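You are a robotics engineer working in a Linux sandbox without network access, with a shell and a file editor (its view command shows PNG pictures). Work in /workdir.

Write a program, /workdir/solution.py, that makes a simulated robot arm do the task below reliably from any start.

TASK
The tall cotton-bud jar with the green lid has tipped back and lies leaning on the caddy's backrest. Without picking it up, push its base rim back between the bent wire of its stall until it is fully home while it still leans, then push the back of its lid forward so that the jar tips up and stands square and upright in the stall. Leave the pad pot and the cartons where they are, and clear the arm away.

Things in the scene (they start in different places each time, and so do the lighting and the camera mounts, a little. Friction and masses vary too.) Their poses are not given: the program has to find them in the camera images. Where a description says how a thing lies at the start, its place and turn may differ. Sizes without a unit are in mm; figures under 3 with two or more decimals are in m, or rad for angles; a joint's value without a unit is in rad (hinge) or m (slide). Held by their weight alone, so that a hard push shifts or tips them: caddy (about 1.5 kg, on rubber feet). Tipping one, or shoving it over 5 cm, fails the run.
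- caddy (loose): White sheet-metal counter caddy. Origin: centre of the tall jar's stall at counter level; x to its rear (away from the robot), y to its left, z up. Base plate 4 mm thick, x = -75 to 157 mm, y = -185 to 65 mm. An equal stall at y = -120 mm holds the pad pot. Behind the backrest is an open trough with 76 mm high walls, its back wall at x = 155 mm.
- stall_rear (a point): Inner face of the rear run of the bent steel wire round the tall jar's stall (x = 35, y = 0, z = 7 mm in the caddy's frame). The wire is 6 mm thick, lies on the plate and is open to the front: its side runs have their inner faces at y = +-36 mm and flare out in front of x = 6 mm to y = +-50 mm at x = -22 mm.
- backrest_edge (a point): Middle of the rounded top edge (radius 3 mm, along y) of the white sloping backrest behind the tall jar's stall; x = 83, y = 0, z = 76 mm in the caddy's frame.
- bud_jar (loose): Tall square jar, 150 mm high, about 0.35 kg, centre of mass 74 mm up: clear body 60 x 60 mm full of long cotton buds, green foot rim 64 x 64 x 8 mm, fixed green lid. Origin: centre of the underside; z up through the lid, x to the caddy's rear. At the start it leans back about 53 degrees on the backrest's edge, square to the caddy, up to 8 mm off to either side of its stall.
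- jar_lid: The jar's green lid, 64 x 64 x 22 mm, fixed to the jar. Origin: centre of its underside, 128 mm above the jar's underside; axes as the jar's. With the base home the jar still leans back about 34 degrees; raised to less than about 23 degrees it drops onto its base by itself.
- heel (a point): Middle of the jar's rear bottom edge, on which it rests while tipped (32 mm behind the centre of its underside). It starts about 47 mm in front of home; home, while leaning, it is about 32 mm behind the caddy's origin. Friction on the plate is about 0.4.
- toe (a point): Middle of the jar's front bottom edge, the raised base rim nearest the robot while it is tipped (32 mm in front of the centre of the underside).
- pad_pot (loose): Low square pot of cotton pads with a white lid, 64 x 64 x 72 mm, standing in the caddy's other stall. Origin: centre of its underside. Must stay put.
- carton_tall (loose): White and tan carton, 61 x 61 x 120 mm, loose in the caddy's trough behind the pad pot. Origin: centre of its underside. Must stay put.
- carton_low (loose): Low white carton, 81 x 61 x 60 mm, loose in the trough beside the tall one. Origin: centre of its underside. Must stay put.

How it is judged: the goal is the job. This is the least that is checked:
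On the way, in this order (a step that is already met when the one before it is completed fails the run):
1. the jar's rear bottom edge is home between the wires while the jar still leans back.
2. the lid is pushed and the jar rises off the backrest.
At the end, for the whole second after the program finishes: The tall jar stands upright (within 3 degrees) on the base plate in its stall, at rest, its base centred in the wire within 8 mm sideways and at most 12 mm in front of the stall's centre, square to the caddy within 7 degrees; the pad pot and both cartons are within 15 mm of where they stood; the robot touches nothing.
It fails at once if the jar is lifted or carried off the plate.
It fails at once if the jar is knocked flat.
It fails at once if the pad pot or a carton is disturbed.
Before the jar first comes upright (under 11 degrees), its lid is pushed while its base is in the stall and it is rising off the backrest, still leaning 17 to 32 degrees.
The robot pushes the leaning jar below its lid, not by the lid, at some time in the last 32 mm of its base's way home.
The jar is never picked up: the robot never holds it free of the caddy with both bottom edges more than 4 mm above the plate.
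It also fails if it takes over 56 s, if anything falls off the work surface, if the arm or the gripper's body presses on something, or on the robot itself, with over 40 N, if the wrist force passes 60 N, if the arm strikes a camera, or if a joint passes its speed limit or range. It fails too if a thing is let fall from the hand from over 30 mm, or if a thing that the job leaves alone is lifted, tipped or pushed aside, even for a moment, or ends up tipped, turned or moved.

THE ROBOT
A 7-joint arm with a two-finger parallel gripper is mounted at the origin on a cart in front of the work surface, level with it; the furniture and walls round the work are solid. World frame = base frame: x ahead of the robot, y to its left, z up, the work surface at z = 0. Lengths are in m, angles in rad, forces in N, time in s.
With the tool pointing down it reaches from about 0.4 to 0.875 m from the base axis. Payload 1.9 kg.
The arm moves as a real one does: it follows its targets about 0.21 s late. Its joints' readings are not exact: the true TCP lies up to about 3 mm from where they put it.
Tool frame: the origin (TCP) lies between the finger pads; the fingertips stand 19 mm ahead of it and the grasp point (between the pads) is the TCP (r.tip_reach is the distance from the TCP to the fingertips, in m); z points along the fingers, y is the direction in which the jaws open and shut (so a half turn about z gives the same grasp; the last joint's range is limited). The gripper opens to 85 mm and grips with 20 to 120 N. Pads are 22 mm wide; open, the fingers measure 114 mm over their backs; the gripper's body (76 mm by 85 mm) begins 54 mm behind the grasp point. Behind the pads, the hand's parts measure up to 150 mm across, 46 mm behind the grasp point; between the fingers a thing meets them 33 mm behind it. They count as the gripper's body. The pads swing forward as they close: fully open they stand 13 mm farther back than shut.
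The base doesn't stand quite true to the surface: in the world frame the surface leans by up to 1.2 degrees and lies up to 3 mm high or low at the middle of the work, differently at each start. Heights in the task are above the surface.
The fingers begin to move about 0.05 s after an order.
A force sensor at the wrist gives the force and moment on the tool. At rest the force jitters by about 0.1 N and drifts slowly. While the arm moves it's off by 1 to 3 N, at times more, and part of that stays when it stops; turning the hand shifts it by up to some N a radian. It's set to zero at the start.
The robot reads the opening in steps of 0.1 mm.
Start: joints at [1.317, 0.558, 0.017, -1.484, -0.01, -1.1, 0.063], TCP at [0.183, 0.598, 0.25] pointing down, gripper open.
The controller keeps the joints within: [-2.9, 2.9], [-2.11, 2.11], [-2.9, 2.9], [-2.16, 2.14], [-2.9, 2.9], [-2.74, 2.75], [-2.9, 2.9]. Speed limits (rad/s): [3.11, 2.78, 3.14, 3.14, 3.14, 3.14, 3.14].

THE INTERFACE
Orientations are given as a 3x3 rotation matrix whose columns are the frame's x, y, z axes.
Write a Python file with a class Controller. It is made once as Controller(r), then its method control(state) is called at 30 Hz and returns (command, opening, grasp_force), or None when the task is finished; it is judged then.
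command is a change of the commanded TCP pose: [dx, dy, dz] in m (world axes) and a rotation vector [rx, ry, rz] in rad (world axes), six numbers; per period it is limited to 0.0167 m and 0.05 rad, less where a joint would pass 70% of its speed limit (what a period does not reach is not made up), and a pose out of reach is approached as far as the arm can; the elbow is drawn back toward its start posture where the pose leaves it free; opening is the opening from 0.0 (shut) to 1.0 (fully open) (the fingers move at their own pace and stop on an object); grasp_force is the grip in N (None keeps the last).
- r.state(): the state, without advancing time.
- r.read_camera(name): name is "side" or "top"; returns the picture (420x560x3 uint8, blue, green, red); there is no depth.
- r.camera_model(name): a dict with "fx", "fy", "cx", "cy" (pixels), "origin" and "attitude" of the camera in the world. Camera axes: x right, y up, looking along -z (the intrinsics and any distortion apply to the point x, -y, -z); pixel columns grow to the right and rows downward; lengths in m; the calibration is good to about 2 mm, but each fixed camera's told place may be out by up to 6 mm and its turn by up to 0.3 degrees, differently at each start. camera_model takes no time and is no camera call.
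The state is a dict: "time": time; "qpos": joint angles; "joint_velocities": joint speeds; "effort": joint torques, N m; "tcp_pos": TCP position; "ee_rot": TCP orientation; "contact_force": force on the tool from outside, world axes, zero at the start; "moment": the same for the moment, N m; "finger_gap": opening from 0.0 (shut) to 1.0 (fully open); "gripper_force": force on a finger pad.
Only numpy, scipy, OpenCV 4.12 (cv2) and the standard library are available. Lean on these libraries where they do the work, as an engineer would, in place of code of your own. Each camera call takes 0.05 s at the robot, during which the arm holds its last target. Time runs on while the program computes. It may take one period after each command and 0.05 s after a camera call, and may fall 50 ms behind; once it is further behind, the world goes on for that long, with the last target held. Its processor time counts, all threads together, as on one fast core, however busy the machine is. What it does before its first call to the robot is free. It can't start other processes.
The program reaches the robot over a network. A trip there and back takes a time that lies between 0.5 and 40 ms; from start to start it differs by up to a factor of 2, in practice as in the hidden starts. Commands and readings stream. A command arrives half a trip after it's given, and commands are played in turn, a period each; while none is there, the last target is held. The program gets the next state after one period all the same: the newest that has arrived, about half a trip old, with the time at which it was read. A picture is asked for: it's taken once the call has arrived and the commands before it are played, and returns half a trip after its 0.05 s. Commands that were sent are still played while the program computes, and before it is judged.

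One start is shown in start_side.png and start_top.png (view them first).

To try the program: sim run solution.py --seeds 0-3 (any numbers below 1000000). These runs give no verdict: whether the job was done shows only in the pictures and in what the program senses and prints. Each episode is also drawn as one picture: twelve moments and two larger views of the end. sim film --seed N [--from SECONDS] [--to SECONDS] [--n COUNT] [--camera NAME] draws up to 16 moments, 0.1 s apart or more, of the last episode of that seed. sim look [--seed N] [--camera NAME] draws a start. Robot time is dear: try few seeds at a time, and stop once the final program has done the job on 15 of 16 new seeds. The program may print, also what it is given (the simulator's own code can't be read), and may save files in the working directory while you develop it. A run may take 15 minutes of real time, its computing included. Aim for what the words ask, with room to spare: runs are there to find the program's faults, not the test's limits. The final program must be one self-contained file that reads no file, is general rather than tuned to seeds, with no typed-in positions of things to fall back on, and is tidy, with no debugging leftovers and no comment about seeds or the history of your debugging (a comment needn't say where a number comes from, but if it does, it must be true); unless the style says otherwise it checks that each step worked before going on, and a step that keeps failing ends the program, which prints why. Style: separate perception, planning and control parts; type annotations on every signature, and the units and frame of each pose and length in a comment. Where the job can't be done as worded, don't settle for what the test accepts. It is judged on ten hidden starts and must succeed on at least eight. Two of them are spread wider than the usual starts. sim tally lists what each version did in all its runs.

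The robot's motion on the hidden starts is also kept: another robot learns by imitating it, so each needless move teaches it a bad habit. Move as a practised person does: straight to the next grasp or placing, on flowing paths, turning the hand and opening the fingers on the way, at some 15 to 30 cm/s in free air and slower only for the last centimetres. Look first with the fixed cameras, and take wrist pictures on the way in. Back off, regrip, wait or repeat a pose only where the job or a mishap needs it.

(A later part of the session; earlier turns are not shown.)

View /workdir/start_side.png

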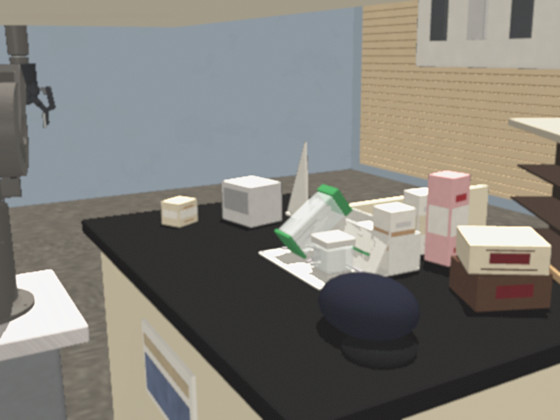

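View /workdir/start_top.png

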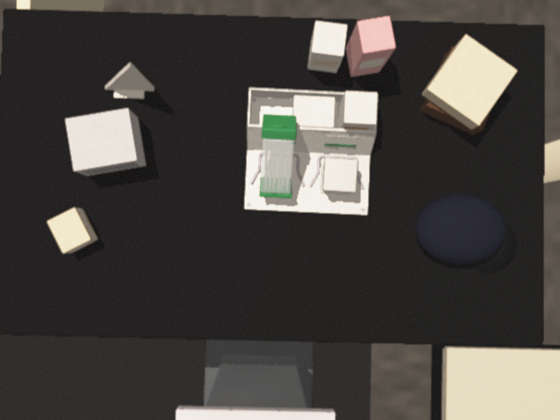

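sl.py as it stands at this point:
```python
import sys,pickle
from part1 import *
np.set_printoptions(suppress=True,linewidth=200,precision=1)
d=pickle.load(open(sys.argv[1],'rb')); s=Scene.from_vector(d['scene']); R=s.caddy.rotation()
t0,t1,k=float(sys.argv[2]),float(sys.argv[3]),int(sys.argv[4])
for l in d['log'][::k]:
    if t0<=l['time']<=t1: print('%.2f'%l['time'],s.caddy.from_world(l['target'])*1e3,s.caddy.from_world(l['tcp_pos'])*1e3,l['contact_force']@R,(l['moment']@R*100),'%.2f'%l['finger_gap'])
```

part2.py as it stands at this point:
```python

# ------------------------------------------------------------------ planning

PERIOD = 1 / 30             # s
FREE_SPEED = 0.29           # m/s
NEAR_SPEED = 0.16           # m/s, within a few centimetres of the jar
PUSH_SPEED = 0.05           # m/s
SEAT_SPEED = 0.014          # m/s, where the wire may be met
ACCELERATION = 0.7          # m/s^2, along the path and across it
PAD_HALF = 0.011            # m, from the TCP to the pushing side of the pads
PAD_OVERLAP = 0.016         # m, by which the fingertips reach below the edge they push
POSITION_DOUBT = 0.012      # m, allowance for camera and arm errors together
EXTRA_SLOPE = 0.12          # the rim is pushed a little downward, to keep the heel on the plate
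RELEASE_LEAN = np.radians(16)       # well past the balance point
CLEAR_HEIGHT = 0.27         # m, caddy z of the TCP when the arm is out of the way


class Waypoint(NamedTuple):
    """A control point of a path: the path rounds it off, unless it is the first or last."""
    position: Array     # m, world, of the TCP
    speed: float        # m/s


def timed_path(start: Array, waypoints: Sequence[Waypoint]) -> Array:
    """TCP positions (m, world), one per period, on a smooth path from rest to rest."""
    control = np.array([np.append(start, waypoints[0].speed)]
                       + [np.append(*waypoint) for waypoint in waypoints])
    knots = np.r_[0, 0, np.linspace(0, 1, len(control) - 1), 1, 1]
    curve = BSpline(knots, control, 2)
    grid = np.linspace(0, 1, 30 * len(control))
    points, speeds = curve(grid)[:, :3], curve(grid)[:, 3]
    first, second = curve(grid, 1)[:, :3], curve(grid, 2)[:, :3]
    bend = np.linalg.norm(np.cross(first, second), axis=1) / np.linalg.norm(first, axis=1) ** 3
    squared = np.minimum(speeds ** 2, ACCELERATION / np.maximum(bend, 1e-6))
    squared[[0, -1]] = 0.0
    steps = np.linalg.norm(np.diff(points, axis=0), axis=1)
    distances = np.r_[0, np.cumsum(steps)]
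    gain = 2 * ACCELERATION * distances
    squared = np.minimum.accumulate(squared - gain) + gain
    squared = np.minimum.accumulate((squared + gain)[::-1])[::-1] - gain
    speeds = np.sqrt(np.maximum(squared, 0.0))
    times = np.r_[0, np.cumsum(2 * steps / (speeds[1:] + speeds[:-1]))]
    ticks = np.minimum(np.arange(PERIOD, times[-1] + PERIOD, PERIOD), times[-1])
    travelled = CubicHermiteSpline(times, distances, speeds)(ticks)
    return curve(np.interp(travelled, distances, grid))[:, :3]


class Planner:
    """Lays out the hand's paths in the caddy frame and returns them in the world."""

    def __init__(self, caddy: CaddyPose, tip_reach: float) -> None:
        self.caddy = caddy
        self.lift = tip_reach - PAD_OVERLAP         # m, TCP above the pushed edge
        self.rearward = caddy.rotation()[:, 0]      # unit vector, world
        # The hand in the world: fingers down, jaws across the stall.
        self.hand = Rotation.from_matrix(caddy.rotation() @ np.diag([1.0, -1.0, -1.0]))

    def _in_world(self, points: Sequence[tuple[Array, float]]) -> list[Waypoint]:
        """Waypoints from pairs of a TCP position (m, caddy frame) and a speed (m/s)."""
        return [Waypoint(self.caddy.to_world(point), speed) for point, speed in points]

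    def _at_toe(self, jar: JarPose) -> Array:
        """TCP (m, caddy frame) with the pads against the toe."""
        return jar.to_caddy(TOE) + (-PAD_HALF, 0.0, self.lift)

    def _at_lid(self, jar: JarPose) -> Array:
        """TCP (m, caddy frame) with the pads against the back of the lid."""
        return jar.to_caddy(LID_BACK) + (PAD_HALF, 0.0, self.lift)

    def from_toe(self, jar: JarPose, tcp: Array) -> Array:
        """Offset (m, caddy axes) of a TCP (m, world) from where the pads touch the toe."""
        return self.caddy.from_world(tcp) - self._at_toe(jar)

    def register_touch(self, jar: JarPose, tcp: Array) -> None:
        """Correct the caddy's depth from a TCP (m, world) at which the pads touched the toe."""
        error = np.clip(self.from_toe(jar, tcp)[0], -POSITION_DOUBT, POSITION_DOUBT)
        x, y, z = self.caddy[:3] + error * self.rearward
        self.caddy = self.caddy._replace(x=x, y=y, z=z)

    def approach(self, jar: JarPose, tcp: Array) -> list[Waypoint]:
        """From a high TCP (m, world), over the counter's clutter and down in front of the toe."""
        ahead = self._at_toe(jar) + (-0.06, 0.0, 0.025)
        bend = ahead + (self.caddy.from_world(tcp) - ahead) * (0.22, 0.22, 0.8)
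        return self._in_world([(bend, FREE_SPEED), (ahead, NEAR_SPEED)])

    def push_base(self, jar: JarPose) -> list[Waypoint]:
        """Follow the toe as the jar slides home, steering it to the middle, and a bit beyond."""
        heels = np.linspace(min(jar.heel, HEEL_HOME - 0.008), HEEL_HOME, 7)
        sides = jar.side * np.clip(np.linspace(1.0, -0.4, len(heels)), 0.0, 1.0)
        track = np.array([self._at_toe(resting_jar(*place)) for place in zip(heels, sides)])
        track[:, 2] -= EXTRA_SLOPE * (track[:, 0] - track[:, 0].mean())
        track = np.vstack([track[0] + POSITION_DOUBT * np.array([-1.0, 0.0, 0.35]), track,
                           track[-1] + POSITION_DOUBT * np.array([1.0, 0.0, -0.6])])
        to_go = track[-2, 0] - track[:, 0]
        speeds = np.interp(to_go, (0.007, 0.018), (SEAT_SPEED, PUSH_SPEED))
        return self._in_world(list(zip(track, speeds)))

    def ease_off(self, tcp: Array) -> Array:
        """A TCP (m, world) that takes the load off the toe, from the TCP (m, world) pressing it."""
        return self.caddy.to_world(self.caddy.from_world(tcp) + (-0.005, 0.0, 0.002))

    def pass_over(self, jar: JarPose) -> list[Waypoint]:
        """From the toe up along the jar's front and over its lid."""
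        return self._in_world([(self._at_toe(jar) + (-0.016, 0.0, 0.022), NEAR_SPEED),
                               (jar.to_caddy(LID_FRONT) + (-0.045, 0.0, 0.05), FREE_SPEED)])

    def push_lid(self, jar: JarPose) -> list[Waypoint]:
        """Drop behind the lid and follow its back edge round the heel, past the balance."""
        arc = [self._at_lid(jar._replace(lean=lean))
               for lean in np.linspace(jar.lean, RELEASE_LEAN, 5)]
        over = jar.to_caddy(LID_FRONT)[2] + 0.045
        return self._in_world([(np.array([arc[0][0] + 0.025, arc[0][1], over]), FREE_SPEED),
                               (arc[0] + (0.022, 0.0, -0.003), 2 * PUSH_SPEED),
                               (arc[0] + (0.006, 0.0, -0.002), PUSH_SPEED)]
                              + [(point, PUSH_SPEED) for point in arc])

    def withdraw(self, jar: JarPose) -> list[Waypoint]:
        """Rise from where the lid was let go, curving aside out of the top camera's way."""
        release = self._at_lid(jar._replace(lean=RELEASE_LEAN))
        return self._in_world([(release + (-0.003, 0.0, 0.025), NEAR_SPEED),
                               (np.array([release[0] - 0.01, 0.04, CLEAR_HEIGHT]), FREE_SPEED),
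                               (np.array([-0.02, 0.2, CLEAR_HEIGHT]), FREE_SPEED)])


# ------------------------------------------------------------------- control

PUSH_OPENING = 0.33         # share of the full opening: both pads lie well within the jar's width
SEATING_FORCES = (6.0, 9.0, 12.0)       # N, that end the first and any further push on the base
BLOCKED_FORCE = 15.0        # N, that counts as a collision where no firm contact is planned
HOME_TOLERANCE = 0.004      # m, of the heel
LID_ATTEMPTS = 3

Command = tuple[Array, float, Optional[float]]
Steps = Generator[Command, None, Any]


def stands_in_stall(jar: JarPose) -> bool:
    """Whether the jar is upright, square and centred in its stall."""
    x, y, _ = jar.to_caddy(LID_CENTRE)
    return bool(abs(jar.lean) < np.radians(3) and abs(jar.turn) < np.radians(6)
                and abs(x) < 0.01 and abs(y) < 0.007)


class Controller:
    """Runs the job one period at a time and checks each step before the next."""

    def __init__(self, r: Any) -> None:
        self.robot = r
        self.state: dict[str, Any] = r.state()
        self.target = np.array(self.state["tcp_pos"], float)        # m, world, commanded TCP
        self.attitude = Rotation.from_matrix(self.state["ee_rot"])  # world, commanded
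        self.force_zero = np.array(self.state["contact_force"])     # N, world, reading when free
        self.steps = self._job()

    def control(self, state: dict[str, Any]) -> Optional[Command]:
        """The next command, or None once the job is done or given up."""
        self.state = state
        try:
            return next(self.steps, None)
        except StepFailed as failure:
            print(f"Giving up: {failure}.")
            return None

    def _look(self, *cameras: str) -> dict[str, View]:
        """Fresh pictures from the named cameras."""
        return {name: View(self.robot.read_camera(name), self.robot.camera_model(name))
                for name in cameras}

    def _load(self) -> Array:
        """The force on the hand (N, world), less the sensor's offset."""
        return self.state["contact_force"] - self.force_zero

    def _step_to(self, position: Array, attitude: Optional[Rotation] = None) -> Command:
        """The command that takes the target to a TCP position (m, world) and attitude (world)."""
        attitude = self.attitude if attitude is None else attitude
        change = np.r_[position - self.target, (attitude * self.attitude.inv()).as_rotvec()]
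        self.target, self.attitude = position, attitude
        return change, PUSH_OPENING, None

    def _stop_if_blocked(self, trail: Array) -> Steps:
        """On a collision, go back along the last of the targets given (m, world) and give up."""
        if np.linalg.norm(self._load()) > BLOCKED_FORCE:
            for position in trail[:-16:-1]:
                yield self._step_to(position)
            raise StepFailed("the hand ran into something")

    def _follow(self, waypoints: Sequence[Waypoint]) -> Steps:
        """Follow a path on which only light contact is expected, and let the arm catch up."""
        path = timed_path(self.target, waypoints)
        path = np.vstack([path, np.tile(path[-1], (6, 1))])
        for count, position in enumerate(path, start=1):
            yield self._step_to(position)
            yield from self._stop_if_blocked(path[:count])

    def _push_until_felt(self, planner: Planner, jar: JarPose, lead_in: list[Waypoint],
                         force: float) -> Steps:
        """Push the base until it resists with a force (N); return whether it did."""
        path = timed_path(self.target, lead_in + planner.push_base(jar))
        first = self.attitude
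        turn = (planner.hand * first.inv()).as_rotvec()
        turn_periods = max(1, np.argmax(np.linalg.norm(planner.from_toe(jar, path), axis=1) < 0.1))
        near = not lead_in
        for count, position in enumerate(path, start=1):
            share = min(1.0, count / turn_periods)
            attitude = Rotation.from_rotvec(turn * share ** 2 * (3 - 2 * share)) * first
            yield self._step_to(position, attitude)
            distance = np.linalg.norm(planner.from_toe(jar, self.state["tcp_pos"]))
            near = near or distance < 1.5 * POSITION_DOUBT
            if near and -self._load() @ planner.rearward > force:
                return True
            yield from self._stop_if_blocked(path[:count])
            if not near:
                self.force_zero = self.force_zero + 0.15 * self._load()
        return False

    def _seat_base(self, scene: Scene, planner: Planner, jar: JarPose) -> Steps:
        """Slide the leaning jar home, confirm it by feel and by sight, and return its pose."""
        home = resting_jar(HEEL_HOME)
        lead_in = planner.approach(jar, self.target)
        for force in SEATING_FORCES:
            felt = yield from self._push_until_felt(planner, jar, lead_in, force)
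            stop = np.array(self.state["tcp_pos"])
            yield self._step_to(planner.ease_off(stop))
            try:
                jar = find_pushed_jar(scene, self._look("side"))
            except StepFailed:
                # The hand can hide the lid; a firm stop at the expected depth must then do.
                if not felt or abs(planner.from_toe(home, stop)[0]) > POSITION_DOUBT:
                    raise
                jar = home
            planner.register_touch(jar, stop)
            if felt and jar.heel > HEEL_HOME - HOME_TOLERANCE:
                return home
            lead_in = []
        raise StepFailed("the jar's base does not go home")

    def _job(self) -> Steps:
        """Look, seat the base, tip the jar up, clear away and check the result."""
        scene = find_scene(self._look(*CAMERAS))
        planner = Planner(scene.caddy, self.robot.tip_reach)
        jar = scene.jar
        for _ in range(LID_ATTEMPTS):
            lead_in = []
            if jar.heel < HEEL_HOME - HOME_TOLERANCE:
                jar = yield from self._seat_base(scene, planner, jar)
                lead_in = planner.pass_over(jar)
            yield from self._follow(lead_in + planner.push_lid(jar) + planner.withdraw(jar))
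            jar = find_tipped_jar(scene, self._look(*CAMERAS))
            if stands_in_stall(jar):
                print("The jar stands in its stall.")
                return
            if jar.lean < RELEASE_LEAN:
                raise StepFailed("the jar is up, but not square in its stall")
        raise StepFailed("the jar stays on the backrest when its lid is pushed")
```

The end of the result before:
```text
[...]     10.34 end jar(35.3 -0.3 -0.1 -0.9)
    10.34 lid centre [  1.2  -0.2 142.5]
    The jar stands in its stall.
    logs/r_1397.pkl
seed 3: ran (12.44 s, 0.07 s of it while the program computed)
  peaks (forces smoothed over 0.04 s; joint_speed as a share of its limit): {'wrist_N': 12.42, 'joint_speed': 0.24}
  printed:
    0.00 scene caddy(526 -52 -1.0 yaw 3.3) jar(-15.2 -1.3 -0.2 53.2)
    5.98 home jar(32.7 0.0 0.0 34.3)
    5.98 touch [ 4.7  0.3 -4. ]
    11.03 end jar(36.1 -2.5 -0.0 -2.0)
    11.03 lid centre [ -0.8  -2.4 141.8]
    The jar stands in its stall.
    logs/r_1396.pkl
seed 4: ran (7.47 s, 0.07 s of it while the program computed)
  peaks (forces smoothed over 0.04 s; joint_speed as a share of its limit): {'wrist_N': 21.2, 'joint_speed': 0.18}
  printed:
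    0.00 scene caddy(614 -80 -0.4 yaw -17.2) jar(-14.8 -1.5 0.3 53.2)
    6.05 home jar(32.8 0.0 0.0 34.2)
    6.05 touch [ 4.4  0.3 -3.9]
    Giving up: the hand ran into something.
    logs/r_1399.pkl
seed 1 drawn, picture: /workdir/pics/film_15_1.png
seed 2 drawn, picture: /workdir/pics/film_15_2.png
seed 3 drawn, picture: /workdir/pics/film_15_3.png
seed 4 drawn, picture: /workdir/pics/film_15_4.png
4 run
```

```bash
cd /workdir; python3 sl.py logs/r_1399.pkl 3.6 8 1; python3 sl.py logs/r_1395.pkl 5.1 6.1 1
```

```text
3.62 [-86.   -1.5  68.3] [-109.4   -1.6   81.5] [ 0.1  3.  -0.2] [ 7.  -2.3 -1.8] 0.33
3.65 [-83.8  -1.5  67.4] [-105.7   -1.7   79.3] [-0.4  2.9 -1. ] [ 7.5 -1.7 -2.5] 0.33
3.68 [-81.7  -1.5  66.6] [-102.1   -1.7   77.3] [-0.2  2.2 -0.1] [ 7.4 -1.7 -2.8] 0.33
3.72 [-79.7  -1.5  65.9] [-98.6  -1.7  75.5] [0.4 2.7 0.5] [ 7.  -2.2 -2.4] 0.33
3.75 [-77.8  -1.5  65.2] [-95.3  -1.6  73.9] [-0.1  2.6 -0. ] [ 8.3 -0.6 -2.7] 0.33
3.78 [-76.   -1.5  64.5] [-92.2  -1.6  72.4] [ 0.1  2.8 -0. ] [ 8.2 -1.8 -2. ] 0.33
3.82 [-74.3  -1.5  63.8] [-89.2  -1.6  71.1] [-0.3  2.5  0.4] [ 6.8 -0.3 -2.5] 0.33
3.85 [-72.7  -1.5  63.2] [-86.3  -1.5  70.1] [-0.2  2.5  0. ] [ 8.7 -0.6 -2. ] 0.33
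3.88 [-71.1  -1.5  62.6] [-83.7  -1.4  69. ] [ 0.1  2.4 -0.7] [ 7.  -4.4 -2.4] 0.33
3.92 [-69.5  -1.5  62.1] [-81.6  -1.3  68.2] [-0.3  2.7 -0.4] [ 8.4 -1.3 -2.4] 0.33
3.95 [-67.9  -1.5  61.5] [-79.7  -1.3  67.3] [-0.7  2.2 -0. ] [ 5.9  0.4 -2.6] 0.33
3.98 [-66.4  -1.4  61. ] [-77.8  -1.2  66.6] [0.  2.3 0. ] [ 8.  -1.2 -2.3] 0.33
4.02 [-64.8  -1.4  60.4] [-76.   -1.2  65.9] [ 0.1  2.4 -0.4] [ 8.4 -0.7 -1.6] 0.33
4.05 [-63.2  -1.4  59.8] [-74.3  -1.2  65.2] [-0.2  2.6 -0.5] [ 8.1 -0.3 -3. ] 0.33
4.08 [-61.7  -1.3  59.2] [-72.6  -1.1  64.6] [-0.3  2.2 -0.4] [ 6.7  0.1 -1.6] 0.33
4.12 [-60.1  -1.2  58.6] [-71.   -1.1  63.9] [-0.   2.5 -0.2] [ 7.9 -0.5 -2.4] 0.33
4.15 [-58.6  -1.1  58. ] [-69.3  -1.   63.4] [-0.5  1.9 -0. ] [ 6.5  0.8 -3.1] 0.33
4.18 [-57.1  -1.   57.3] [-67.7  -1.   62.8] [-0.1  1.8  0.1] [ 7.5  0.3 -1.9] 0.33
4.22 [-55.6  -1.   56.6] [-66.1  -1.   62.2] [0.4 2.6 0.1] [ 8.7 -1.6 -2.3] 0.33
4.25 [-54.   -0.9  55.9] [-64.5  -1.   61.6] [-0.1  2.3 -0.4] [ 7.9 -0.5 -3.2] 0.33
4.28 [-52.6  -0.8  55.2] [-63.   -0.9  60.9] [-0.   2.4 -0.7] [ 7.6 -0.1 -2.5] 0.33
4.32 [-51.1  -0.7  54.5] [-61.4  -0.9  60.3] [ 0.1  2.3 -0.3] [ 7.  -0.4 -2.6] 0.33
4.35 [-49.8  -0.6  53.8] [-60.   -0.8  59.6] [-1.7  2.5  1.5] [12.5 35.5  1.5] 0.33
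4.38 [-48.4  -0.5  53.1] [-59.1  -0.7  58.9] [-4.6  2.7  2.7] [11.6 73.5 -0. ] 0.33
4.42 [-47.2  -0.4  52.4] [-58.1  -0.7  58.1] [-5.2  2.6  3.2] [ 9.9 81.5 -0.8] 0.33
4.45 [-46.1  -0.4  51.7] [-56.6  -0.7  57.4] [-5.1  2.2  2.8] [ 8.8 79.7 -0.9] 0.33
4.48 [-45.   -0.3  51.1] [-54.9  -0.6  56.7] [-4.9  2.2  2.5] [ 6.4 77.8 -0.5] 0.33
4.52 [-44.1  -0.2  50.6] [-53.4  -0.5  56. ] [-5.   2.5  3. ] [ 6.2 77.5 -1.5] 0.33
4.55 [-43.2  -0.2  50. ] [-51.9  -0.4  55.3] [-4.8  2.7  2.6] [ 7.2 77.2 -1. ] 0.33
4.58 [-42.4  -0.1  49.5] [-50.4  -0.3  54.6] [-4.9  2.8  2.8] [ 8.3 76.2 -1. ] 0.33
4.62 [-41.7  -0.1  49. ] [-49.1  -0.3  53.9] [-4.6  2.5  2.8] [ 7.3 76.1 -1.1] 0.33
4.65 [-41.   -0.1  48.6] [-47.8  -0.2  53.2] [-4.3  2.5  2.9] [ 7.2 75.2 -0.5] 0.33
4.68 [-40.4  -0.1  48.2] [-46.7  -0.1  52.6] [-4.3  2.3  2.5] [ 7.3 74.  -1. ] 0.33
4.72 [-39.8  -0.1  47.8] [-45.6  -0.1  52. ] [-4.5  2.4  2.7] [ 8.1 74.8 -0.3] 0.33
4.75 [-39.3  -0.   47.4] [-44.6  -0.   51.4] [-4.4  2.2  3.3] [ 7.1 74.8  0.2] 0.33
4.78 [-38.8  -0.   47. ] [-43.7   0.   50.9] [-4.4  2.   3.4] [ 6.7 72.7  0. ] 0.33
4.82 [-38.3  -0.   46.7] [-42.9   0.1  50.4] [-4.3  2.3  3.3] [ 6.8 73.5 -0.2] 0.33
4.85 [-37.8  -0.   46.4] [-42.1   0.1  50. ] [-4.5  2.5  3.4] [ 6.9 73.8 -0.4] 0.33
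4.88 [-37.4  -0.   46. ] [-41.4   0.1  49.6] [-4.5  2.6  3.2] [ 7.5 71.9  0.1] 0.33
4.92 [-37.   -0.   45.7] [-40.8   0.2  49.2] [-4.3  2.9  3. ] [ 8.9 71.8 -1.1] 0.33
4.95 [-36.6  -0.   45.4] [-40.2   0.2  48.8] [-4.8  2.5  2.9] [ 7.1 72.9 -0.8] 0.33
4.98 [-36.2  -0.   45.1] [-39.7   0.2  48.4] [-4.7  2.4  3. ] [ 8.  71.6 -0.7] 0.33
5.02 [-35.8  -0.   44.8] [-39.1   0.2  48.1] [-4.4  2.6  2.7] [ 9.3 70.5  0.2] 0.33
5.05 [-35.4  -0.   44.5] [-38.7   0.2  47.7] [-4.5  2.7  2.6] [ 8.1 70.8 -0.2] 0.33
5.08 [-35.   -0.   44.2] [-38.3   0.2  47.4] [-4.6  3.   2.7] [ 8.9 70.9 -0.6] 0.33
5.12 [-34.7  -0.   43.9] [-37.8   0.3  47.1] [-4.5  2.4  2.5] [ 8.5 69.8 -0.6] 0.33
5.15 [-34.3  -0.   43.6] [-37.5   0.3  46.7] [-4.7  2.9  2.7] [10.3 69.4 -0.8] 0.33
5.18 [-33.9  -0.   43.3] [-37.1   0.3  46.4] [-4.3  2.6  2.8] [ 9.6 68.8  0.5] 0.33
5.22 [-33.6  -0.   43.1] [-36.8   0.3  46.1] [-4.   2.6  2.8] [10.1 68.7 -0.3] 0.33
5.25 [-33.2  -0.   42.8] [-36.4   0.2  45.8] [-4.2  2.5  2.9] [ 9.1 68.3  0.2] 0.33
5.28 [-32.8  -0.   42.5] [-36.1   0.3  45.5] [-4.3  2.4  3.3] [ 9.3 68.   0.4] 0.33
5.32 [-32.4   0.   42.3] [-35.8   0.2  45.2] [-4.2  2.4  3. ] [ 9.3 66.7 -0.6] 0.33
5.35 [-32.   0.  42.] [-35.5   0.2  44.9] [-4.4  2.3  2.7] [ 9.4 66.9 -0.6] 0.33
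5.38 [-31.6   0.   41.7] [-35.2   0.3  44.6] [-4.5  2.6  2.7] [10.4 67.7 -0.5] 0.33
5.42 [-31.3  -0.   41.5] [-34.9   0.2  44.3] [-4.8  2.8  2.9] [10.1 71.3 -0.9] 0.33
5.45 [-30.9  -0.   41.2] [-34.3   0.3  44.1] [-4.3  2.5  2. ] [ 9.3 66.1 -0.3] 0.33
5.48 [-30.5  -0.   41. ] [-33.7   0.3  43.8] [-3.8  2.4  1.8] [ 7.9 64.5 -0.2] 0.33
5.52 [-30.1   0.   40.7] [-33.3   0.3  43.5] [-3.9  2.5  1.6] [ 7.7 65.5 -0.4] 0.33
5.55 [-29.7  -0.   40.5] [-32.8   0.3  43.1] [-4.2  2.4  1.8] [ 8.2 65.7  0.2] 0.33
5.58 [-29.3  -0.   40.2] [-32.4   0.3  42.9] [-4.   2.8  1.8] [ 8.8 64.1  0.5] 0.33
5.62 [-28.9   0.   40. ] [-31.9   0.3  42.7] [-4.2  2.6  1.5] [ 8.3 65.2 -1.2] 0.33
5.65 [-28.5  -0.   39.7] [-31.5   0.3  42.3] [-4.   2.5  1.2] [ 8.6 64.8 -0.3] 0.33
5.68 [-28.1  -0.   39.5] [-31.1   0.3  42.1] [-4.   2.6  1.4] [ 8.4 64.4 -0.4] 0.33
5.72 [-27.7  -0.   39.2] [-30.7   0.3  41.8] [-3.9  2.5  1.3] [ 8.5 64.4 -1.4] 0.33
5.75 [-27.3  -0.   39. ] [-30.2   0.3  41.6] [-4.   2.6  1. ] [ 8.6 64.8 -0.7] 0.33
5.78 [-26.9  -0.   38.7] [-29.8   0.3  41.3] [-4.1  2.5  0.7] [ 8.7 64.7  0. ] 0.33
5.82 [-26.5  -0.   38.5] [-29.4   0.3  41. ] [-4.1  2.2  0.7] [ 8.1 65.   0.1] 0.33
5.85 [-26.1   0.   38.2] [-29.    0.3  40.8] [-4.1  2.3  0.3] [ 7.3 63.9  0.6] 0.33
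5.88 [-25.7  -0.   38. ] [-28.6   0.3  40.5] [-4.2  2.3  0.2] [ 7.4 65.9 -0.3] 0.33
5.92 [-25.3  -0.   37.7] [-28.2   0.3  40.3] [-4.2  2.3 -0.2] [ 7.8 66.4  0.5] 0.33
5.95 [-24.9  -0.   37.5] [-27.8   0.3  40. ] [-4.3  2.2 -0.4] [ 7.4 67.1 -0.6] 0.33
5.98 [-24.5  -0.   37.3] [-27.4   0.3  39.7] [-4.   2.3 -0.4] [ 6.9 69.9  0.3] 0.33
6.02 [-32.2   0.3  41.5] [-27.2   0.3  39.5] [-8.6  2.6  3.6] [  9.3 142.7   1.1] 0.33
6.05 [-32.4   0.3  41.8] [-27.1   0.3  39.2] [-11.9   3.    8. ] [ 16.7 193.6   1.1] 0.33
6.13 [-32.4   0.3  41.8] [-27.    0.4  38.8] [-17.6   1.3  11.5] [-11.4 285.5   0.3] 0.33
6.17 [-32.4   0.3  41.8] [-27.    0.5  38.7] [-18.4   0.6  11. ] [-24.3 298.2  -1.1] 0.33
5.12 [-30.3   0.   40.8] [-33.3   0.3  43.7] [-4.7  0.5  2.1] [ 0.3 48.7  0.4] 0.33
5.15 [-29.9   0.   40.6] [-32.9   0.3  43.4] [-4.6  0.5  2.2] [ 0.6 47.6  0.7] 0.33
5.18 [-29.5  -0.   40.3] [-32.5   0.3  43.2] [-4.7  0.6  2.2] [ 0.5 46.8  1.5] 0.33
5.22 [-29.1  -0.   40.1] [-32.2   0.3  42.9] [-4.5  0.7  1.8] [ 0.9 46.5  1.2] 0.33
5.25 [-28.7  -0.   39.8] [-31.8   0.3  42.6] [-4.7  0.8  1.4] [ 0.1 46.6  1.4] 0.33
5.28 [-28.3   0.   39.6] [-31.5   0.3  42.4] [-7.2  0.4  3.1] [-2.1 90.6  1.5] 0.33
5.32 [-36.3   0.2  44.1] [-31.3   0.2  42.1] [-9.7  0.9  5.1] [  4.5 131.6   3.5] 0.33
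5.35 [-36.5   0.2  44.4] [-31.3   0.2  41.7] [-11.1   0.8   5.5] [ 10.2 153.2   3.1] 0.33
5.45 [-37.    0.2  45.5] [-31.2   0.1  41.2] [-13.7   1.    7. ] [ 14.3 197.2   3. ] 0.33
5.48 [-37.6   0.2  47.3] [-31.2   0.1  41.1] [-13.7   1.4   6.2] [ 18.3 198.5   3.1] 0.33
5.52 [-38.3   0.2  50. ] [-31.1   0.1  41.2] [-14.4   1.3   3.9] [ 17.9 213.5   3.6] 0.33
5.55 [-38.8   0.2  53.4] [-31.2   0.1  41.5] [-10.6   0.8  -0.2] [  9.2 156.6   3.7] 0.33
5.58 [-39.    0.1  57.7] [-31.4   0.1  42. ] [-5.9  0.5 -2.1] [-1.7 67.4  1.8] 0.33
5.62 [-38.7   0.1  62.8] [-31.5   0.1  42.7] [-4.9  0.6 -2. ] [-2.7 50.9  1.1] 0.33
5.65 [-38.1   0.1  68.3] [-31.7   0.2  43.8] [-2.8  0.5 -1.6] [-1.4 20.9  1.2] 0.33
5.68 [-37.1   0.1  73.9] [-31.9   0.2  45.4] [-1.9  0.7 -0.9] [0.7 1.1 0.5] 0.33
5.72 [-35.8   0.1  79.6] [-32.    0.   47.6] [-2.3  0.5 -1.4] [ 0.3  0.3 -0.6] 0.33
5.75 [-34.3   0.   85.4] [-32.4  -0.   50.6] [-1.1  0.8 -1.1] [-0.9 -1.8 -0.9] 0.33
5.78 [-32.5   0.   91.2] [-33.4   0.1  54.4] [-1.9  0.4 -1.2] [-0.4  3.2 -1.3] 0.33
5.82 [-30.6   0.   97.2] [-34.1   0.3  58.8] [-1.8  0.7 -0.8] [ 0.6 -1.5  0.4] 0.33
5.85 [-28.5   0.  103.2] [-35.1   0.4  63.4] [-1.7  0.3 -0.5] [-0.4 -1.5 -0.9] 0.33
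5.88 [-26.2   0.  109.4] [-36.3   0.6  68.2] [-1.8  0.7 -0.3] [-0.2 -1.3 -0.4] 0.33
5.92 [-23.7   0.  115.6] [-37.8   0.7  72.9] [-3.4  1.  -0.8] [-0.2  8.3 -0.2] 0.33
5.95 [-21.1   0.  122. ] [-38.2   0.9  77.9] [-3.5  0.9 -1. ] [0.9 8.9 1. ] 0.33
5.98 [-18.4   0.  128.6] [-37.4   0.8  83.4] [-3.7  0.2 -0.8] [ 0.4  4.9 -0.2] 0.33
6.02 [-15.4   0.  135.2] [-35.8   0.6  89.2] [-1.9  0.9 -0.5] [-0.   1.7 -0.3] 0.33
6.05 [-12.3   0.  142. ] [-33.9   0.5  95.1] [-1.8 -0.2  0.3] [ 0.3  0.5 -1.5] 0.33
6.08 [ -9.    0.  148.9] [-31.8   0.2 101.1] [-1.5 -0.1  0.2] [ 0.7 -0.1 -1.3] 0.33
```

```bash
cd /workdir; python3 - <<'E'
s=open('part2.py').read()
s=s.replace('''        """A TCP (m, world) that takes the load off the toe, from the TCP (m, world) pressing it."""
        return self.caddy.to_world(self.caddy.from_world(tcp) + (-0.005, 0.0, 0.002))''','''        """Two targets (m, world) that back the pads off from a TCP (m, world) pressing the toe."""
        return tcp - np.outer((0.006, 0.012), self.rearward)''')
s=s.replace("(-0.016, 0.0, 0.022), NEAR","(-0.019, 0.0, 0.022), NEAR")
s=s.replace('''            yield self._step_to(planner.ease_off(stop))
''','''            for position in planner.ease_off(stop):
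                yield self._step_to(position)
''')
s=s.replace('''            planner.register_touch(jar, stop)
''','''            planner.register_touch(jar, stop)
            yield from self._until_unloaded(planner)
''')
s=s.replace('''    def _seat_base(''','''    def _until_unloaded(self, planner: Planner) -> Steps:
        """Let the lagging arm come off the toe, so that rising pads cannot drag the jar up."""
        for _ in range(round(1.0 / PERIOD)):
            if -self._load() @ planner.rearward < RELEASED_FORCE:
                return
            yield self._step_to(self.target)
        raise StepFailed("the pads do not come free of the jar")

    def _seat_base(''')
s=s.replace("SEATING_FORCES = (6.0, 9.0, 12.0)       #","SEATING_FORCES = (7.5, 10.0, 13.0)      #")
s=s.replace("BLOCKED_FORCE = 15.0 ","RELEASED_FORCE = 5.0        # N\nBLOCKED_FORCE = 15.0 ")
s=s.replace("SEAT_SPEED = 0.014 ","SEAT_SPEED = 0.013 ")
open('part2.py','w').write(s)
E
cat part1.py part2.py tail.py > dev.py; sim run dev.py --seeds 4-7 | tee out.txt; python3 sl.py $(grep -m1 -o 'logs/.*' out.txt) 5.9 7.2 1
```

```text
seed 4: ran (12.74 s, 0.07 s of it while the program computed)
  peaks (forces smoothed over 0.04 s; joint_speed as a share of its limit): {'wrist_N': 20.93, 'joint_speed': 0.29}
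  printed:
    0.00 scene caddy(614 -80 -0.4 yaw -17.2) jar(-14.8 -1.5 0.3 53.2)
    6.18 home jar(33.0 0.0 0.0 34.1)
    6.18 touch [ 4.5  0.3 -4. ]
    11.33 end jar(34.3 -0.4 0.1 -0.6)
    11.33 lid centre [  0.8  -0.4 142.6]
    The jar stands in its stall.
    logs/r_1507.pkl
seed 5: ran (12.32 s, 0.13 s of it while the program computed)
  peaks (forces smoothed over 0.04 s; joint_speed as a share of its limit): {'wrist_N': 14.24, 'joint_speed': 0.23}
  printed:
    0.00 scene caddy(493 17 -0.5 yaw -8.5) jar(-14.4 -3.4 -0.5 53.1)
    5.69 home jar(32.3 0.0 0.0 34.6)
    5.69 touch [ 3.6  0.3 -3.5]
    10.85 end jar(32.4 -1.9 0.5 0.1)
    10.85 lid centre [  0.7  -2.2 143.1]
    The jar stands in its stall.
    logs/r_1508.pkl
seed 6: ran (12.14 s, 0.07 s of it while the program computed)
  peaks (forces smoothed over 0.04 s; joint_speed as a share of its limit): {'wrist_N': 15.16, 'joint_speed': 0.23}
  printed:
    0.00 scene caddy(503 -43 2.5 yaw -5.0) jar(-15.3 2.2 0.1 53.4)
    5.58 home jar(34.1 0.0 0.0 33.5)
    5.58 touch [-0.2  0.3 -1.4]
    10.73 end jar(29.9 -0.7 -0.7 0.9)
    10.73 lid centre [ -0.   -0.3 143.5]
    The jar stands in its stall.
    logs/r_1511.pkl
seed 7: ran (12.47 s, 0.07 s of it while the program computed)
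  peaks (forces smoothed over 0.04 s; joint_speed as a share of its limit): {'wrist_N': 12.88, 'joint_speed': 0.26}
  printed:
    0.00 scene caddy(577 -35 0.2 yaw -10.8) jar(-15.3 4.6 -0.6 53.3)
    5.92 home jar(33.5 0.0 0.0 33.8)
    5.92 touch [ 3.4  0.3 -3.3]
    11.07 end jar(36.0 -0.5 -0.7 -1.6)
    11.07 lid centre [  0.2  -0.  142.1]
    The jar stands in its stall.
    logs/r_1513.pkl
seed 4 drawn, picture: /workdir/pics/film_19_4.png
seed 5 drawn, picture: /workdir/pics/film_19_5.png
seed 6 drawn, picture: /workdir/pics/film_19_6.png
seed 7 drawn, picture: /workdir/pics/film_19_7.png
4 run
5.92 [-26.4  -0.   38.4] [-29.    0.3  40.8] [-4.1  2.3  0.5] [ 7.9 65.1  0.5] 0.33
5.95 [-26.   -0.   38.2] [-28.6   0.3  40.6] [-4.2  2.2  0.2] [ 7.5 65.4 -0.6] 0.33
5.98 [-25.6  -0.   37.9] [-28.3   0.3  40.3] [-3.9  2.3  0.1] [ 7.4 65.7  0.2] 0.33
6.02 [-25.3  -0.   37.7] [-27.9   0.3  40.1] [-3.9  2.6 -0.1] [ 8.2 64.8 -0.1] 0.33
6.05 [-24.9  -0.   37.5] [-27.6   0.3  39.9] [-3.8  2.7 -0.6] [ 9.5 65.3 -1. ] 0.33
6.08 [-24.5  -0.   37.2] [-27.3   0.3  39.6] [-7.2  2.4  2.1] [  7.8 118.3   1.6] 0.33
6.12 [-33.1   0.3  39.4] [-27.1   0.3  39.4] [-10.4   2.5   6.2] [ 13.1 168.1   1.3] 0.33
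6.15 [-39.1   0.3  39.4] [-27.1   0.3  39.1] [-13.8   2.8   9.1] [ 15.8 225.3   2.2] 0.33
6.18 [-39.1   0.3  39.4] [-27.1   0.3  38.8] [-16.8   2.6  10.7] [ 16.5 272.9   3.1] 0.33
6.27 [-39.1   0.3  39.4] [-27.3   0.5  38.6] [-13.6   1.1   9. ] [-13.5 224.4   0.1] 0.33
6.30 [-39.1   0.3  39.4] [-27.5   0.4  38.3] [-8.9  2.4  6. ] [ 12.2 143.1   1.6] 0.33
6.33 [-39.2   0.3  39.7] [-27.7   0.2  38.2] [-2.7  2.4  1.4] [13.4 37.3  1.3] 0.33
6.37 [-39.5   0.3  40.9] [-27.9   0.1  38.2] [-0.2  2.1  0.1] [ 7.6  1.1 -1.2] 0.33
6.40 [-39.9   0.3  42.8] [-28.8  -0.1  38.4] [0.6 2.1 0.2] [ 6.4 -2.7 -1.6] 0.33
6.43 [-40.3   0.3  45.5] [-30.2  -0.3  38.6] [-0.3  2.2 -0.5] [ 6.8 -1.5 -2.4] 0.33
6.47 [-40.5   0.2  49. ] [-31.8  -0.7  38.9] [-0.2  2.  -0.6] [ 6.9  0.4 -1.9] 0.33
6.50 [-40.4   0.2  53.2] [-33.3  -0.9  39.3] [-0.3  2.6 -0.2] [ 6.3  0.8 -1.7] 0.33
6.53 [-40.    0.2  58.3] [-34.5  -1.   40. ] [-0.1  2.6 -0.5] [ 7.8  2.1 -2.3] 0.33
6.57 [-39.2   0.1  63.8] [-35.2  -1.   41.2] [-0.3  2.9 -0.3] [ 8.   2.3 -3. ] 0.33
6.60 [-38.1   0.1  69.3] [-35.4  -1.   42.9] [ 0.2  2.6 -0.6] [ 6.8 -2.1 -1.8] 0.33
6.63 [-36.7   0.1  74.9] [-35.8  -1.1  45.3] [ 0.3  2.3 -0.7] [ 7.  -1.7 -1.3] 0.33
6.67 [-35.2   0.1  80.6] [-36.6  -1.2  48.3] [ 0.1  2.5 -0.8] [ 8.5  0.2 -2. ] 0.33
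6.70 [-33.4   0.1  86.3] [-37.3  -1.4  51.9] [ 0.3  2.1 -0.7] [ 6.6 -1.7 -1.6] 0.33
6.73 [-31.5   0.   92.2] [-38.2  -1.6  55.9] [-0.4  3.3 -0.2] [ 7.7 -0.9 -2.6] 0.33
6.77 [-29.3   0.   98.1] [-39.3  -1.9  60.2] [ 0.   2.7 -0.9] [ 8.4 -2.  -2.1] 0.33
6.80 [-27.1   0.  104.1] [-40.6  -2.2  64.5] [-1.6  2.7 -1.1] [ 5.5  6.6 -2.2] 0.33
6.83 [-24.6   0.  110.2] [-41.   -2.3  69.4] [-0.8  2.5 -0.7] [ 6.5  6.4 -1.8] 0.33
6.87 [-22.    0.  116.5] [-40.2  -2.1  74.7] [-0.5  2.5 -0.9] [ 6.6  1.6 -1.6] 0.33
6.90 [-19.3   0.  122.8] [-38.7  -1.8  80.3] [0.1 2.7 0.1] [ 6.   0.3 -1.8] 0.33
6.93 [-16.4   0.  129.3] [-36.9  -1.1  86.1] [0.5 3.3 0.5] [ 5.7 -1.7 -2.2] 0.33
6.97 [-13.3   0.  136. ] [-35.   -0.2  91.8] [ 0.7  2.5 -0.3] [ 6.6 -0.8 -2.6] 0.33
7.00 [-10.1  -0.  142.7] [-33.    0.8  97.7] [0.2 2.3 0.1] [ 6.6  0.8 -2.6] 0.33
7.03 [ -6.6  -0.  149.6] [-30.9   1.7 103.6] [-0.   2.6 -0.3] [ 8.8  0.6 -1.4] 0.33
7.07 [ -2.6  -0.  156.4] [-28.6   2.4 109.6] [-0.5  2.1 -0. ] [ 9.8 -0.2 -2.6] 0.33
7.10 [  1.7  -0.  163.2] [-26.2   2.7 115.8] [-0.6  2.4 -0.5] [ 8.9  1.  -2.9] 0.33
7.13 [  6.5  -0.  170. ] [-23.4   3.  122.1] [ 0.2  2.3 -0.6] [ 8.1  0.4 -2. ] 0.33
7.17 [ 11.8  -0.  176.6] [-20.5   3.1 128.4] [-0.2  2.4 -0.3] [ 9.4  0.1 -3.1] 0.33
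7.20 [ 17.7  -0.  183. ] [-17.3   3.2 135.1] [-0.6  2.2 -0.4] [ 7.3  0.7 -2.4] 0.33
```

```bash
cd /workdir; sim tally; python3 - <<'E'
import pickle,glob,numpy as np
from scipy.optimize import least_squares
np.set_printoptions(precision=3,suppress=True,linewidth=200)
Q=[];P=[]
for f in sorted(glob.glob('logs/*')):
    L=pickle.load(open(f,'rb'))['log']; q=np.array([l['qpos'] for l in L]); p=np.array([l['tcp_pos'] for l in L]); r=np.hypot(p[:,0],p[:,1]); i=q[:,3].argmin()
    print(f,q.min(0),q.max(0),'rmin',r.min().round(3),'at q4min',r[i].round(3),p[i,2].round(3)); Q.append(q);P.append(p)
q=np.vstack(Q);p=np.vstack(P);r=np.hypot(p[:,0],p[:,1])
def fk(x,a,b): return x[0]*np.sin(a)+x[1]*np.sin(a-b)+x[2]+x[4]*np.cos(a)+x[5]*np.cos(a-b), x[0]*np.cos(a)+x[1]*np.cos(a-b)+x[3]-x[4]*np.sin(a)-x[5]*np.sin(a-b)
s=least_squares(lambda x:np.concatenate(np.array(fk(x,q[:,1],q[:,3]))-[r,p[:,2]]),[.4,.4,0,0,0,0]);print(s.x,np.abs(s.fun).max())
for b in (-2.16,-2.1,-0.5):
  print(b,np.array([fk(s.x,a,b) for a in np.arange(0.1,1.5,.1)]).T)
E
```

```text
version 1, probe.py: 10 runs, on seeds 0-9; peak wrist force 0 N, highest fall 0 mm, largest shift of a thing to be left alone 0 mm
version 2, dev.py: 1 runs, on seeds 0; peak wrist force 23 N, highest fall 0 mm, largest shift of a thing to be left alone 1 mm
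version 3, dev.py: 4 runs, on seeds 1-4; peak wrist force 21 N, highest fall 1 mm, largest shift of a thing to be left alone 0 mm
version 4, dev.py: 4 runs, on seeds 4-7; peak wrist force 21 N, highest fall 1 mm, largest shift of a thing to be left alone 0 mm
The program as it stands hasn't run.
logs/r_1232.pkl [-0.028  0.399 -0.384 -1.887 -0.045 -1.273  0.063] [ 1.317  0.867  0.075 -1.167  0.286 -0.622  0.728] rmin 0.462 at q4min 0.462 0.208
logs/r_1395.pkl [ 0.215  0.387 -0.303 -1.945 -0.027 -1.198 -0.324] [ 1.317  0.899  0.032 -1.104  0.239 -0.611  0.24 ] rmin 0.452 at q4min 0.46 0.168
logs/r_1396.pkl [ 0.04   0.289 -0.494 -2.129 -0.01  -1.1   -0.51 ] [ 1.317  0.792  0.017 -1.358  0.415 -0.5    0.264] rmin 0.364 at q4min 0.37 0.175
logs/r_1397.pkl [ 0.027  0.421 -0.361 -1.888 -0.039 -1.255  0.063] [ 1.317  0.904  0.069 -1.085  0.289 -0.642  0.705] rmin 0.469 at q4min 0.483 0.149
logs/r_1399.pkl [ 0.012  0.364 -0.424 -1.972 -0.01  -1.1   -0.004] [ 1.317  0.816  0.017 -1.485  0.328 -0.643  0.174] rmin 0.429 at q4min 0.429 0.205
logs/r_1507.pkl [-0.135  0.364 -0.424 -1.972 -0.037 -1.227 -0.004] [ 1.317  0.928  0.051 -1.04   0.328 -0.639  0.543] rmin 0.429 at q4min 0.429 0.205
logs/r_1508.pkl [ 0.179  0.322 -0.545 -2.144 -0.01  -1.1   -0.273] [ 1.317  0.774  0.017 -1.432  0.579 -0.497  0.555] rmin 0.365 at q4min 0.374 0.108
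logs/r_1511.pkl [ 0.068  0.297 -0.533 -2.138 -0.01  -1.1   -0.377] [ 1.317  0.778  0.017 -1.402  0.483 -0.512  0.409] rmin 0.358 at q4min 0.37 0.137
logs/r_1513.pkl [-0.033  0.354 -0.431 -2.018 -0.01  -1.141 -0.109] [ 1.317  0.849  0.017 -1.213  0.374 -0.561  0.507] rmin 0.414 at q4min 0.415 0.194
[ 0.554  0.414 -0.002  0.038 -0.008  0.078] 0.027686430150332564
-2.16 [[ 0.315  0.337  0.354  0.369  0.379  0.386  0.389  0.388  0.383  0.374  0.362  0.346  0.326  0.303]
 [ 0.266  0.233  0.199  0.162  0.125  0.086  0.047  0.008 -0.031 -0.069 -0.106 -0.141 -0.175 -0.207]]
-2.1 [[ 0.334  0.357  0.376  0.392  0.403  0.411  0.414  0.413  0.408  0.399  0.386  0.369  0.348  0.324]
 [ 0.283  0.248  0.211  0.173  0.133  0.092  0.05   0.009 -0.032 -0.073 -0.112 -0.15  -0.186 -0.22 ]]
-0.5 [[ 0.344  0.427  0.506  0.58   0.648  0.709  0.763  0.81   0.849  0.879  0.9    0.912  0.915  0.909]
 [ 0.887  0.849  0.802  0.747  0.686  0.618  0.544  0.465  0.382  0.295  0.206  0.115  0.024 -0.068]]
```

```bash
cd /workdir; python3 - <<'E'
s=open('part2.py').read()
s=s.replace('''        """From a high TCP (m, world), over the counter's clutter and down in front of the toe."""
        ahead = self._at_toe(jar) + (-0.06, 0.0, 0.025)
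        bend = ahead + (self.caddy.from_world(tcp) - ahead) * (0.22, 0.22, 0.8)
        return self._in_world([(bend, FREE_SPEED), (ahead, NEAR_SPEED)])''','''        """From a high TCP (m, world), swing round the arm's base and down in front of the toe."""
        ahead = self.caddy.to_world(self._at_toe(jar) + (-0.05, 0.0, 0.024))
        bend = ahead + (tcp - ahead) * (0.25, 0.25, 0.8)
        bend[:2] *= max(1.0, np.hypot(*ahead[:2]) / np.hypot(*bend[:2]))
        return [Waypoint(bend, FREE_SPEED), Waypoint(ahead, NEAR_SPEED)]''')
s=s.replace('''class Planner:''','''def near_tilt(tcp: Array) -> Rotation:
    """Turn (world) that keeps the wrist out at NEAR_REACH when the TCP (m, world) is closer."""
    radius = np.hypot(tcp[0], tcp[1])
    angle = max(0.0, NEAR_REACH - radius) / HAND_LENGTH
    return Rotation.from_rotvec(angle * np.array([-tcp[1], tcp[0], 0.0]) / radius)


class Planner:''')
s=s.replace("CLEAR_HEIGHT = 0.27 ","NEAR_REACH = 0.42           # m from the base axis, inside which the elbow nears its limit\nHAND_LENGTH = 0.33          # m, roughly, from the wrist to the TCP\nCLEAR_HEIGHT = 0.27 ")
s=s.replace("        self.force_zero = np.array(self","        self.hand = self.attitude                                   # world, wanted, before tilt\n        self.force_zero = np.array(self")
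a=s.index("    def _step_to"); b=s.index("    def _stop_if_blocked")
s=s[:a]+'''    def _step_to(self, position: Array) -> Command:
        """The command that moves the target toward a TCP position (m, world) and the hand."""
        move = shortened(position - self.target, MAX_MOVE)
        turn = near_tilt(position) * self.hand * self.attitude.inv()
        turn = shortened(turn.as_rotvec(), MAX_TURN)
        self.target = self.target + move
        self.attitude = Rotation.from_rotvec(turn) * self.attitude
        return np.r_[move, turn], PUSH_OPENING, None

'''+s[b:]
s=s.replace("first = self.attitude\n","first = self.hand\n").replace('''            attitude = Rotation.from_rotvec(turn * share ** 2 * (3 - 2 * share)) * first
            yield self._step_to(position, attitude)''','''            self.hand = Rotation.from_rotvec(turn * share ** 2 * (3 - 2 * share)) * first
            yield self._step_to(position)''')
s=s.replace("LID_ATTEMPTS = 3\n","LID_ATTEMPTS = 3\nMAX_MOVE, MAX_TURN = 0.016, 0.048       # m and rad per period, just inside the robot's limits\n")
s=s.replace('''def stands_in_stall(jar: JarPose) -> bool:
    """Whether the jar is upright, square and centred in its stall."""''','''def shortened(vector: Array, limit: float) -> Array:
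    """The vector, scaled down if it is longer than the limit."""
    return vector * limit / max(limit, float(np.linalg.norm(vector)))


def stands_in_stall(jar: JarPose) -> bool:
    """Whether the jar is square, centred and leaning less than it would if perched on a wire."""''')
s=s.replace("abs(jar.lean) < np.radians(3)","abs(jar.lean) < np.radians(4)")
open('part2.py','w').write(s)
E
cat part1.py part2.py tail.py > dev.py
mk(){ cat dev.py - > $1; }
# A: dry run as if the caddy stood 55 mm nearer (one push in free air only)
mk fa.py <<'E'
SEATING_FORCES=(7.5,)
_pi=Planner.__init__
def pi(s,c,t): _pi(s,c._replace(x=c.x-.055),t)
Planner.__init__=pi
E
# B: first base push stops early, first lid push too short
mk fb.py <<'E'
SEATING_FORCES=(1.5,10.,13.)
_pl=Planner.push_lid;_wd=Planner.withdraw; N=[0]
def pl(s,j):
    global RELEASE_LEAN
    N[0]+=1; RELEASE_LEAN=np.radians(29 if N[0]==1 else 16); return _pl(s,j)
Planner.push_lid=pl
E
# C, D: large camera errors
mk fc.py <<'E'
_pi=Planner.__init__
def pi(s,c,t): _pi(s,c._replace(x=c.x+.010,y=c.y+.008,z=c.z+.005),t)
Planner.__init__=pi
E
mk fd.py <<'E'
_pi=Planner.__init__
def pi(s,c,t): _pi(s,c._replace(x=c.x-.011,y=c.y-.008,z=c.z-.004),t)
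Planner.__init__=pi
E
sim run fa.py --seeds 5 | tee oa.txt; sim run fb.py --seeds 8 | tee ob.txt; sim run fc.py --seeds 1|tee oc.txt; sim run fd.py --seeds 7|tee od.txt
python3 - <<'E'
import pickle,re,numpy as np
np.set_printoptions(precision=3,suppress=True,linewidth=200)
L=pickle.load(open(re.search('logs/.*',open('oa.txt').read())[0],'rb'))['log']
for i in range(40,len(L)-8,8): l=L[i+7]; print(L[i]['target'],l['tcp_pos'],l['qpos'],l['ee_rot'][:,2])
E
```

```text
seed 5: ran (7.51 s, 0.07 s of it while the program computed)
  peaks (forces smoothed over 0.04 s; joint_speed as a share of its limit): {'wrist_N': 1.01, 'joint_speed': 0.2}
  printed:
    0.00 scene caddy(493 17 -0.5 yaw -8.5) jar(-14.4 -3.4 -0.5 53.1)
    6.15 home jar(-13.8 0.0 0.0 53.0)
    6.15 touch [11.2  0.4 -7.3]
    Giving up: the jar's base does not go home.
    logs/r_1626.pkl
seed 5 drawn, picture: /workdir/pics/film_20_5.png
1 run
seed 8: ran (17.26 s, 0.09 s of it while the program computed)
  peaks (forces smoothed over 0.04 s; joint_speed as a share of its limit): {'wrist_N': 14.01, 'joint_speed': 0.23}
  printed:
    0.00 scene caddy(497 34 0.2 yaw 11.2) jar(-15.3 -2.1 0.3 53.4)
    3.97 home jar(-10.1 0.0 0.0 51.8)
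    3.97 touch [-30.7  -2.1  16.6]
    6.38 home jar(30.9 0.0 0.0 35.3)
    6.38 touch [ 3.6  0.2 -3.8]
    11.01 end jar(31.6 -1.4 -0.2 34.7)
    11.01 lid centre [ 84.3  -1.6 136.5]
    15.85 end jar(30.0 -1.6 0.0 0.6)
    15.85 lid centre [ -0.6  -1.7 143.3]
    The jar stands in its stall.
    logs/r_1646.pkl
seed 8 drawn, picture: /workdir/pics/film_21_8.png
1 run
seed 1: ran (10.97 s, 0.07 s of it while the program computed)
  peaks (forces smoothed over 0.04 s; joint_speed as a share of its limit): {'wrist_N': 13.16, 'joint_speed': 0.28}
  printed:
    0.00 scene caddy(597 96 -0.6 yaw 17.6) jar(-15.2 -1.4 0.2 53.4)
    4.45 home jar(31.2 0.0 0.0 35.1)
    4.45 touch [-11.4   0.2   6.7]
    9.55 end jar(34.0 -0.8 2.1 -0.2)
    9.55 lid centre [  1.6  -2.  142.9]
    The jar stands in its stall.
    logs/r_1666.pkl
seed 1 drawn, picture: /workdir/pics/film_22_1.png
1 run
seed 7: ran (14.97 s, 0.08 s of it while the program computed)
  peaks (forces smoothed over 0.04 s; joint_speed as a share of its limit): {'wrist_N': 13.31, 'joint_speed': 0.26}
  printed:
    0.00 scene caddy(577 -35 0.2 yaw -10.8) jar(-15.3 4.6 -0.6 53.3)
    6.49 home jar(32.1 0.0 0.0 34.6)
    6.49 touch [10.6  0.4 -7.3]
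    8.44 home jar(34.8 0.0 0.0 33.1)
    8.44 touch [ 2.2  0.2 -2.3]
    13.57 end jar(36.1 1.1 0.6 -1.8)
    13.57 lid centre [ -0.2   0.7 141.9]
    The jar stands in its stall.
    logs/r_1686.pkl
seed 7 drawn, picture: /workdir/pics/film_23_7.png
1 run
[0.263 0.279 0.211] [0.264 0.285 0.215] [ 1.166  0.344 -0.327 -2.007  0.145 -0.906  0.375] [-0.065 -0.066 -0.996]
[0.28  0.21  0.196] [0.282 0.216 0.199] [ 1.04   0.393 -0.389 -2.025  0.186 -0.953  0.385] [-0.154 -0.113 -0.982]
[0.296 0.146 0.176] [0.297 0.152 0.179] [ 0.883  0.453 -0.43  -2.044  0.23  -0.958  0.328] [-0.231 -0.112 -0.966]
[0.309 0.095 0.143] [0.311 0.099 0.148] [ 0.718  0.525 -0.439 -2.069  0.279 -0.898  0.218] [-0.267 -0.08  -0.96 ]
[0.32  0.058 0.107] [0.323 0.058 0.113] [ 0.569  0.594 -0.418 -2.091  0.323 -0.809  0.077] [-0.269 -0.048 -0.962]
[0.336 0.031 0.079] [0.338 0.032 0.085] [ 0.457  0.642 -0.387 -2.101  0.358 -0.718 -0.034] [-0.24  -0.022 -0.971]
[0.357 0.025 0.067] [0.356 0.025 0.071] [ 0.41   0.659 -0.361 -2.102  0.385 -0.642 -0.084] [-0.187 -0.01  -0.982]
[0.37  0.023 0.061] [0.369 0.023 0.063] [ 0.389  0.667 -0.345 -2.101  0.402 -0.593 -0.107] [-0.149 -0.005 -0.989]
[0.383 0.022 0.056] [0.381 0.023 0.057] [ 0.374  0.672 -0.331 -2.101  0.417 -0.55  -0.124] [-0.114 -0.002 -0.994]
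[0.393 0.022 0.051] [0.391 0.022 0.052] [ 0.362  0.678 -0.318 -2.101  0.431 -0.512 -0.138] [-0.084 -0.    -0.996]
[0.399 0.022 0.047] [0.397 0.022 0.048] [ 0.353  0.683 -0.309 -2.101  0.44  -0.487 -0.147] [-0.065  0.001 -0.998]
[0.402 0.022 0.045] [0.402 0.022 0.046] [ 0.346  0.687 -0.302 -2.099  0.446 -0.472 -0.154] [-0.052  0.002 -0.999]
[0.405 0.021 0.042] [0.405 0.022 0.043] [ 0.34   0.689 -0.297 -2.099  0.45  -0.459 -0.159] [-0.043  0.002 -0.999]
[0.408 0.021 0.041] [0.408 0.021 0.042] [ 0.335  0.692 -0.292 -2.099  0.455 -0.447 -0.165] [-0.035  0.003 -0.999]
[0.411 0.021 0.039] [0.411 0.021 0.04 ] [ 0.329  0.694 -0.286 -2.099  0.459 -0.435 -0.171] [-0.026  0.003 -1.   ]
[0.414 0.02  0.037] [0.414 0.021 0.038] [ 0.323  0.697 -0.281 -2.099  0.464 -0.422 -0.176] [-0.017  0.004 -1.   ]
[0.417 0.02  0.035] [0.417 0.02  0.036] [ 0.317  0.699 -0.275 -2.099  0.468 -0.41  -0.182] [-0.008  0.004 -1.   ]
```

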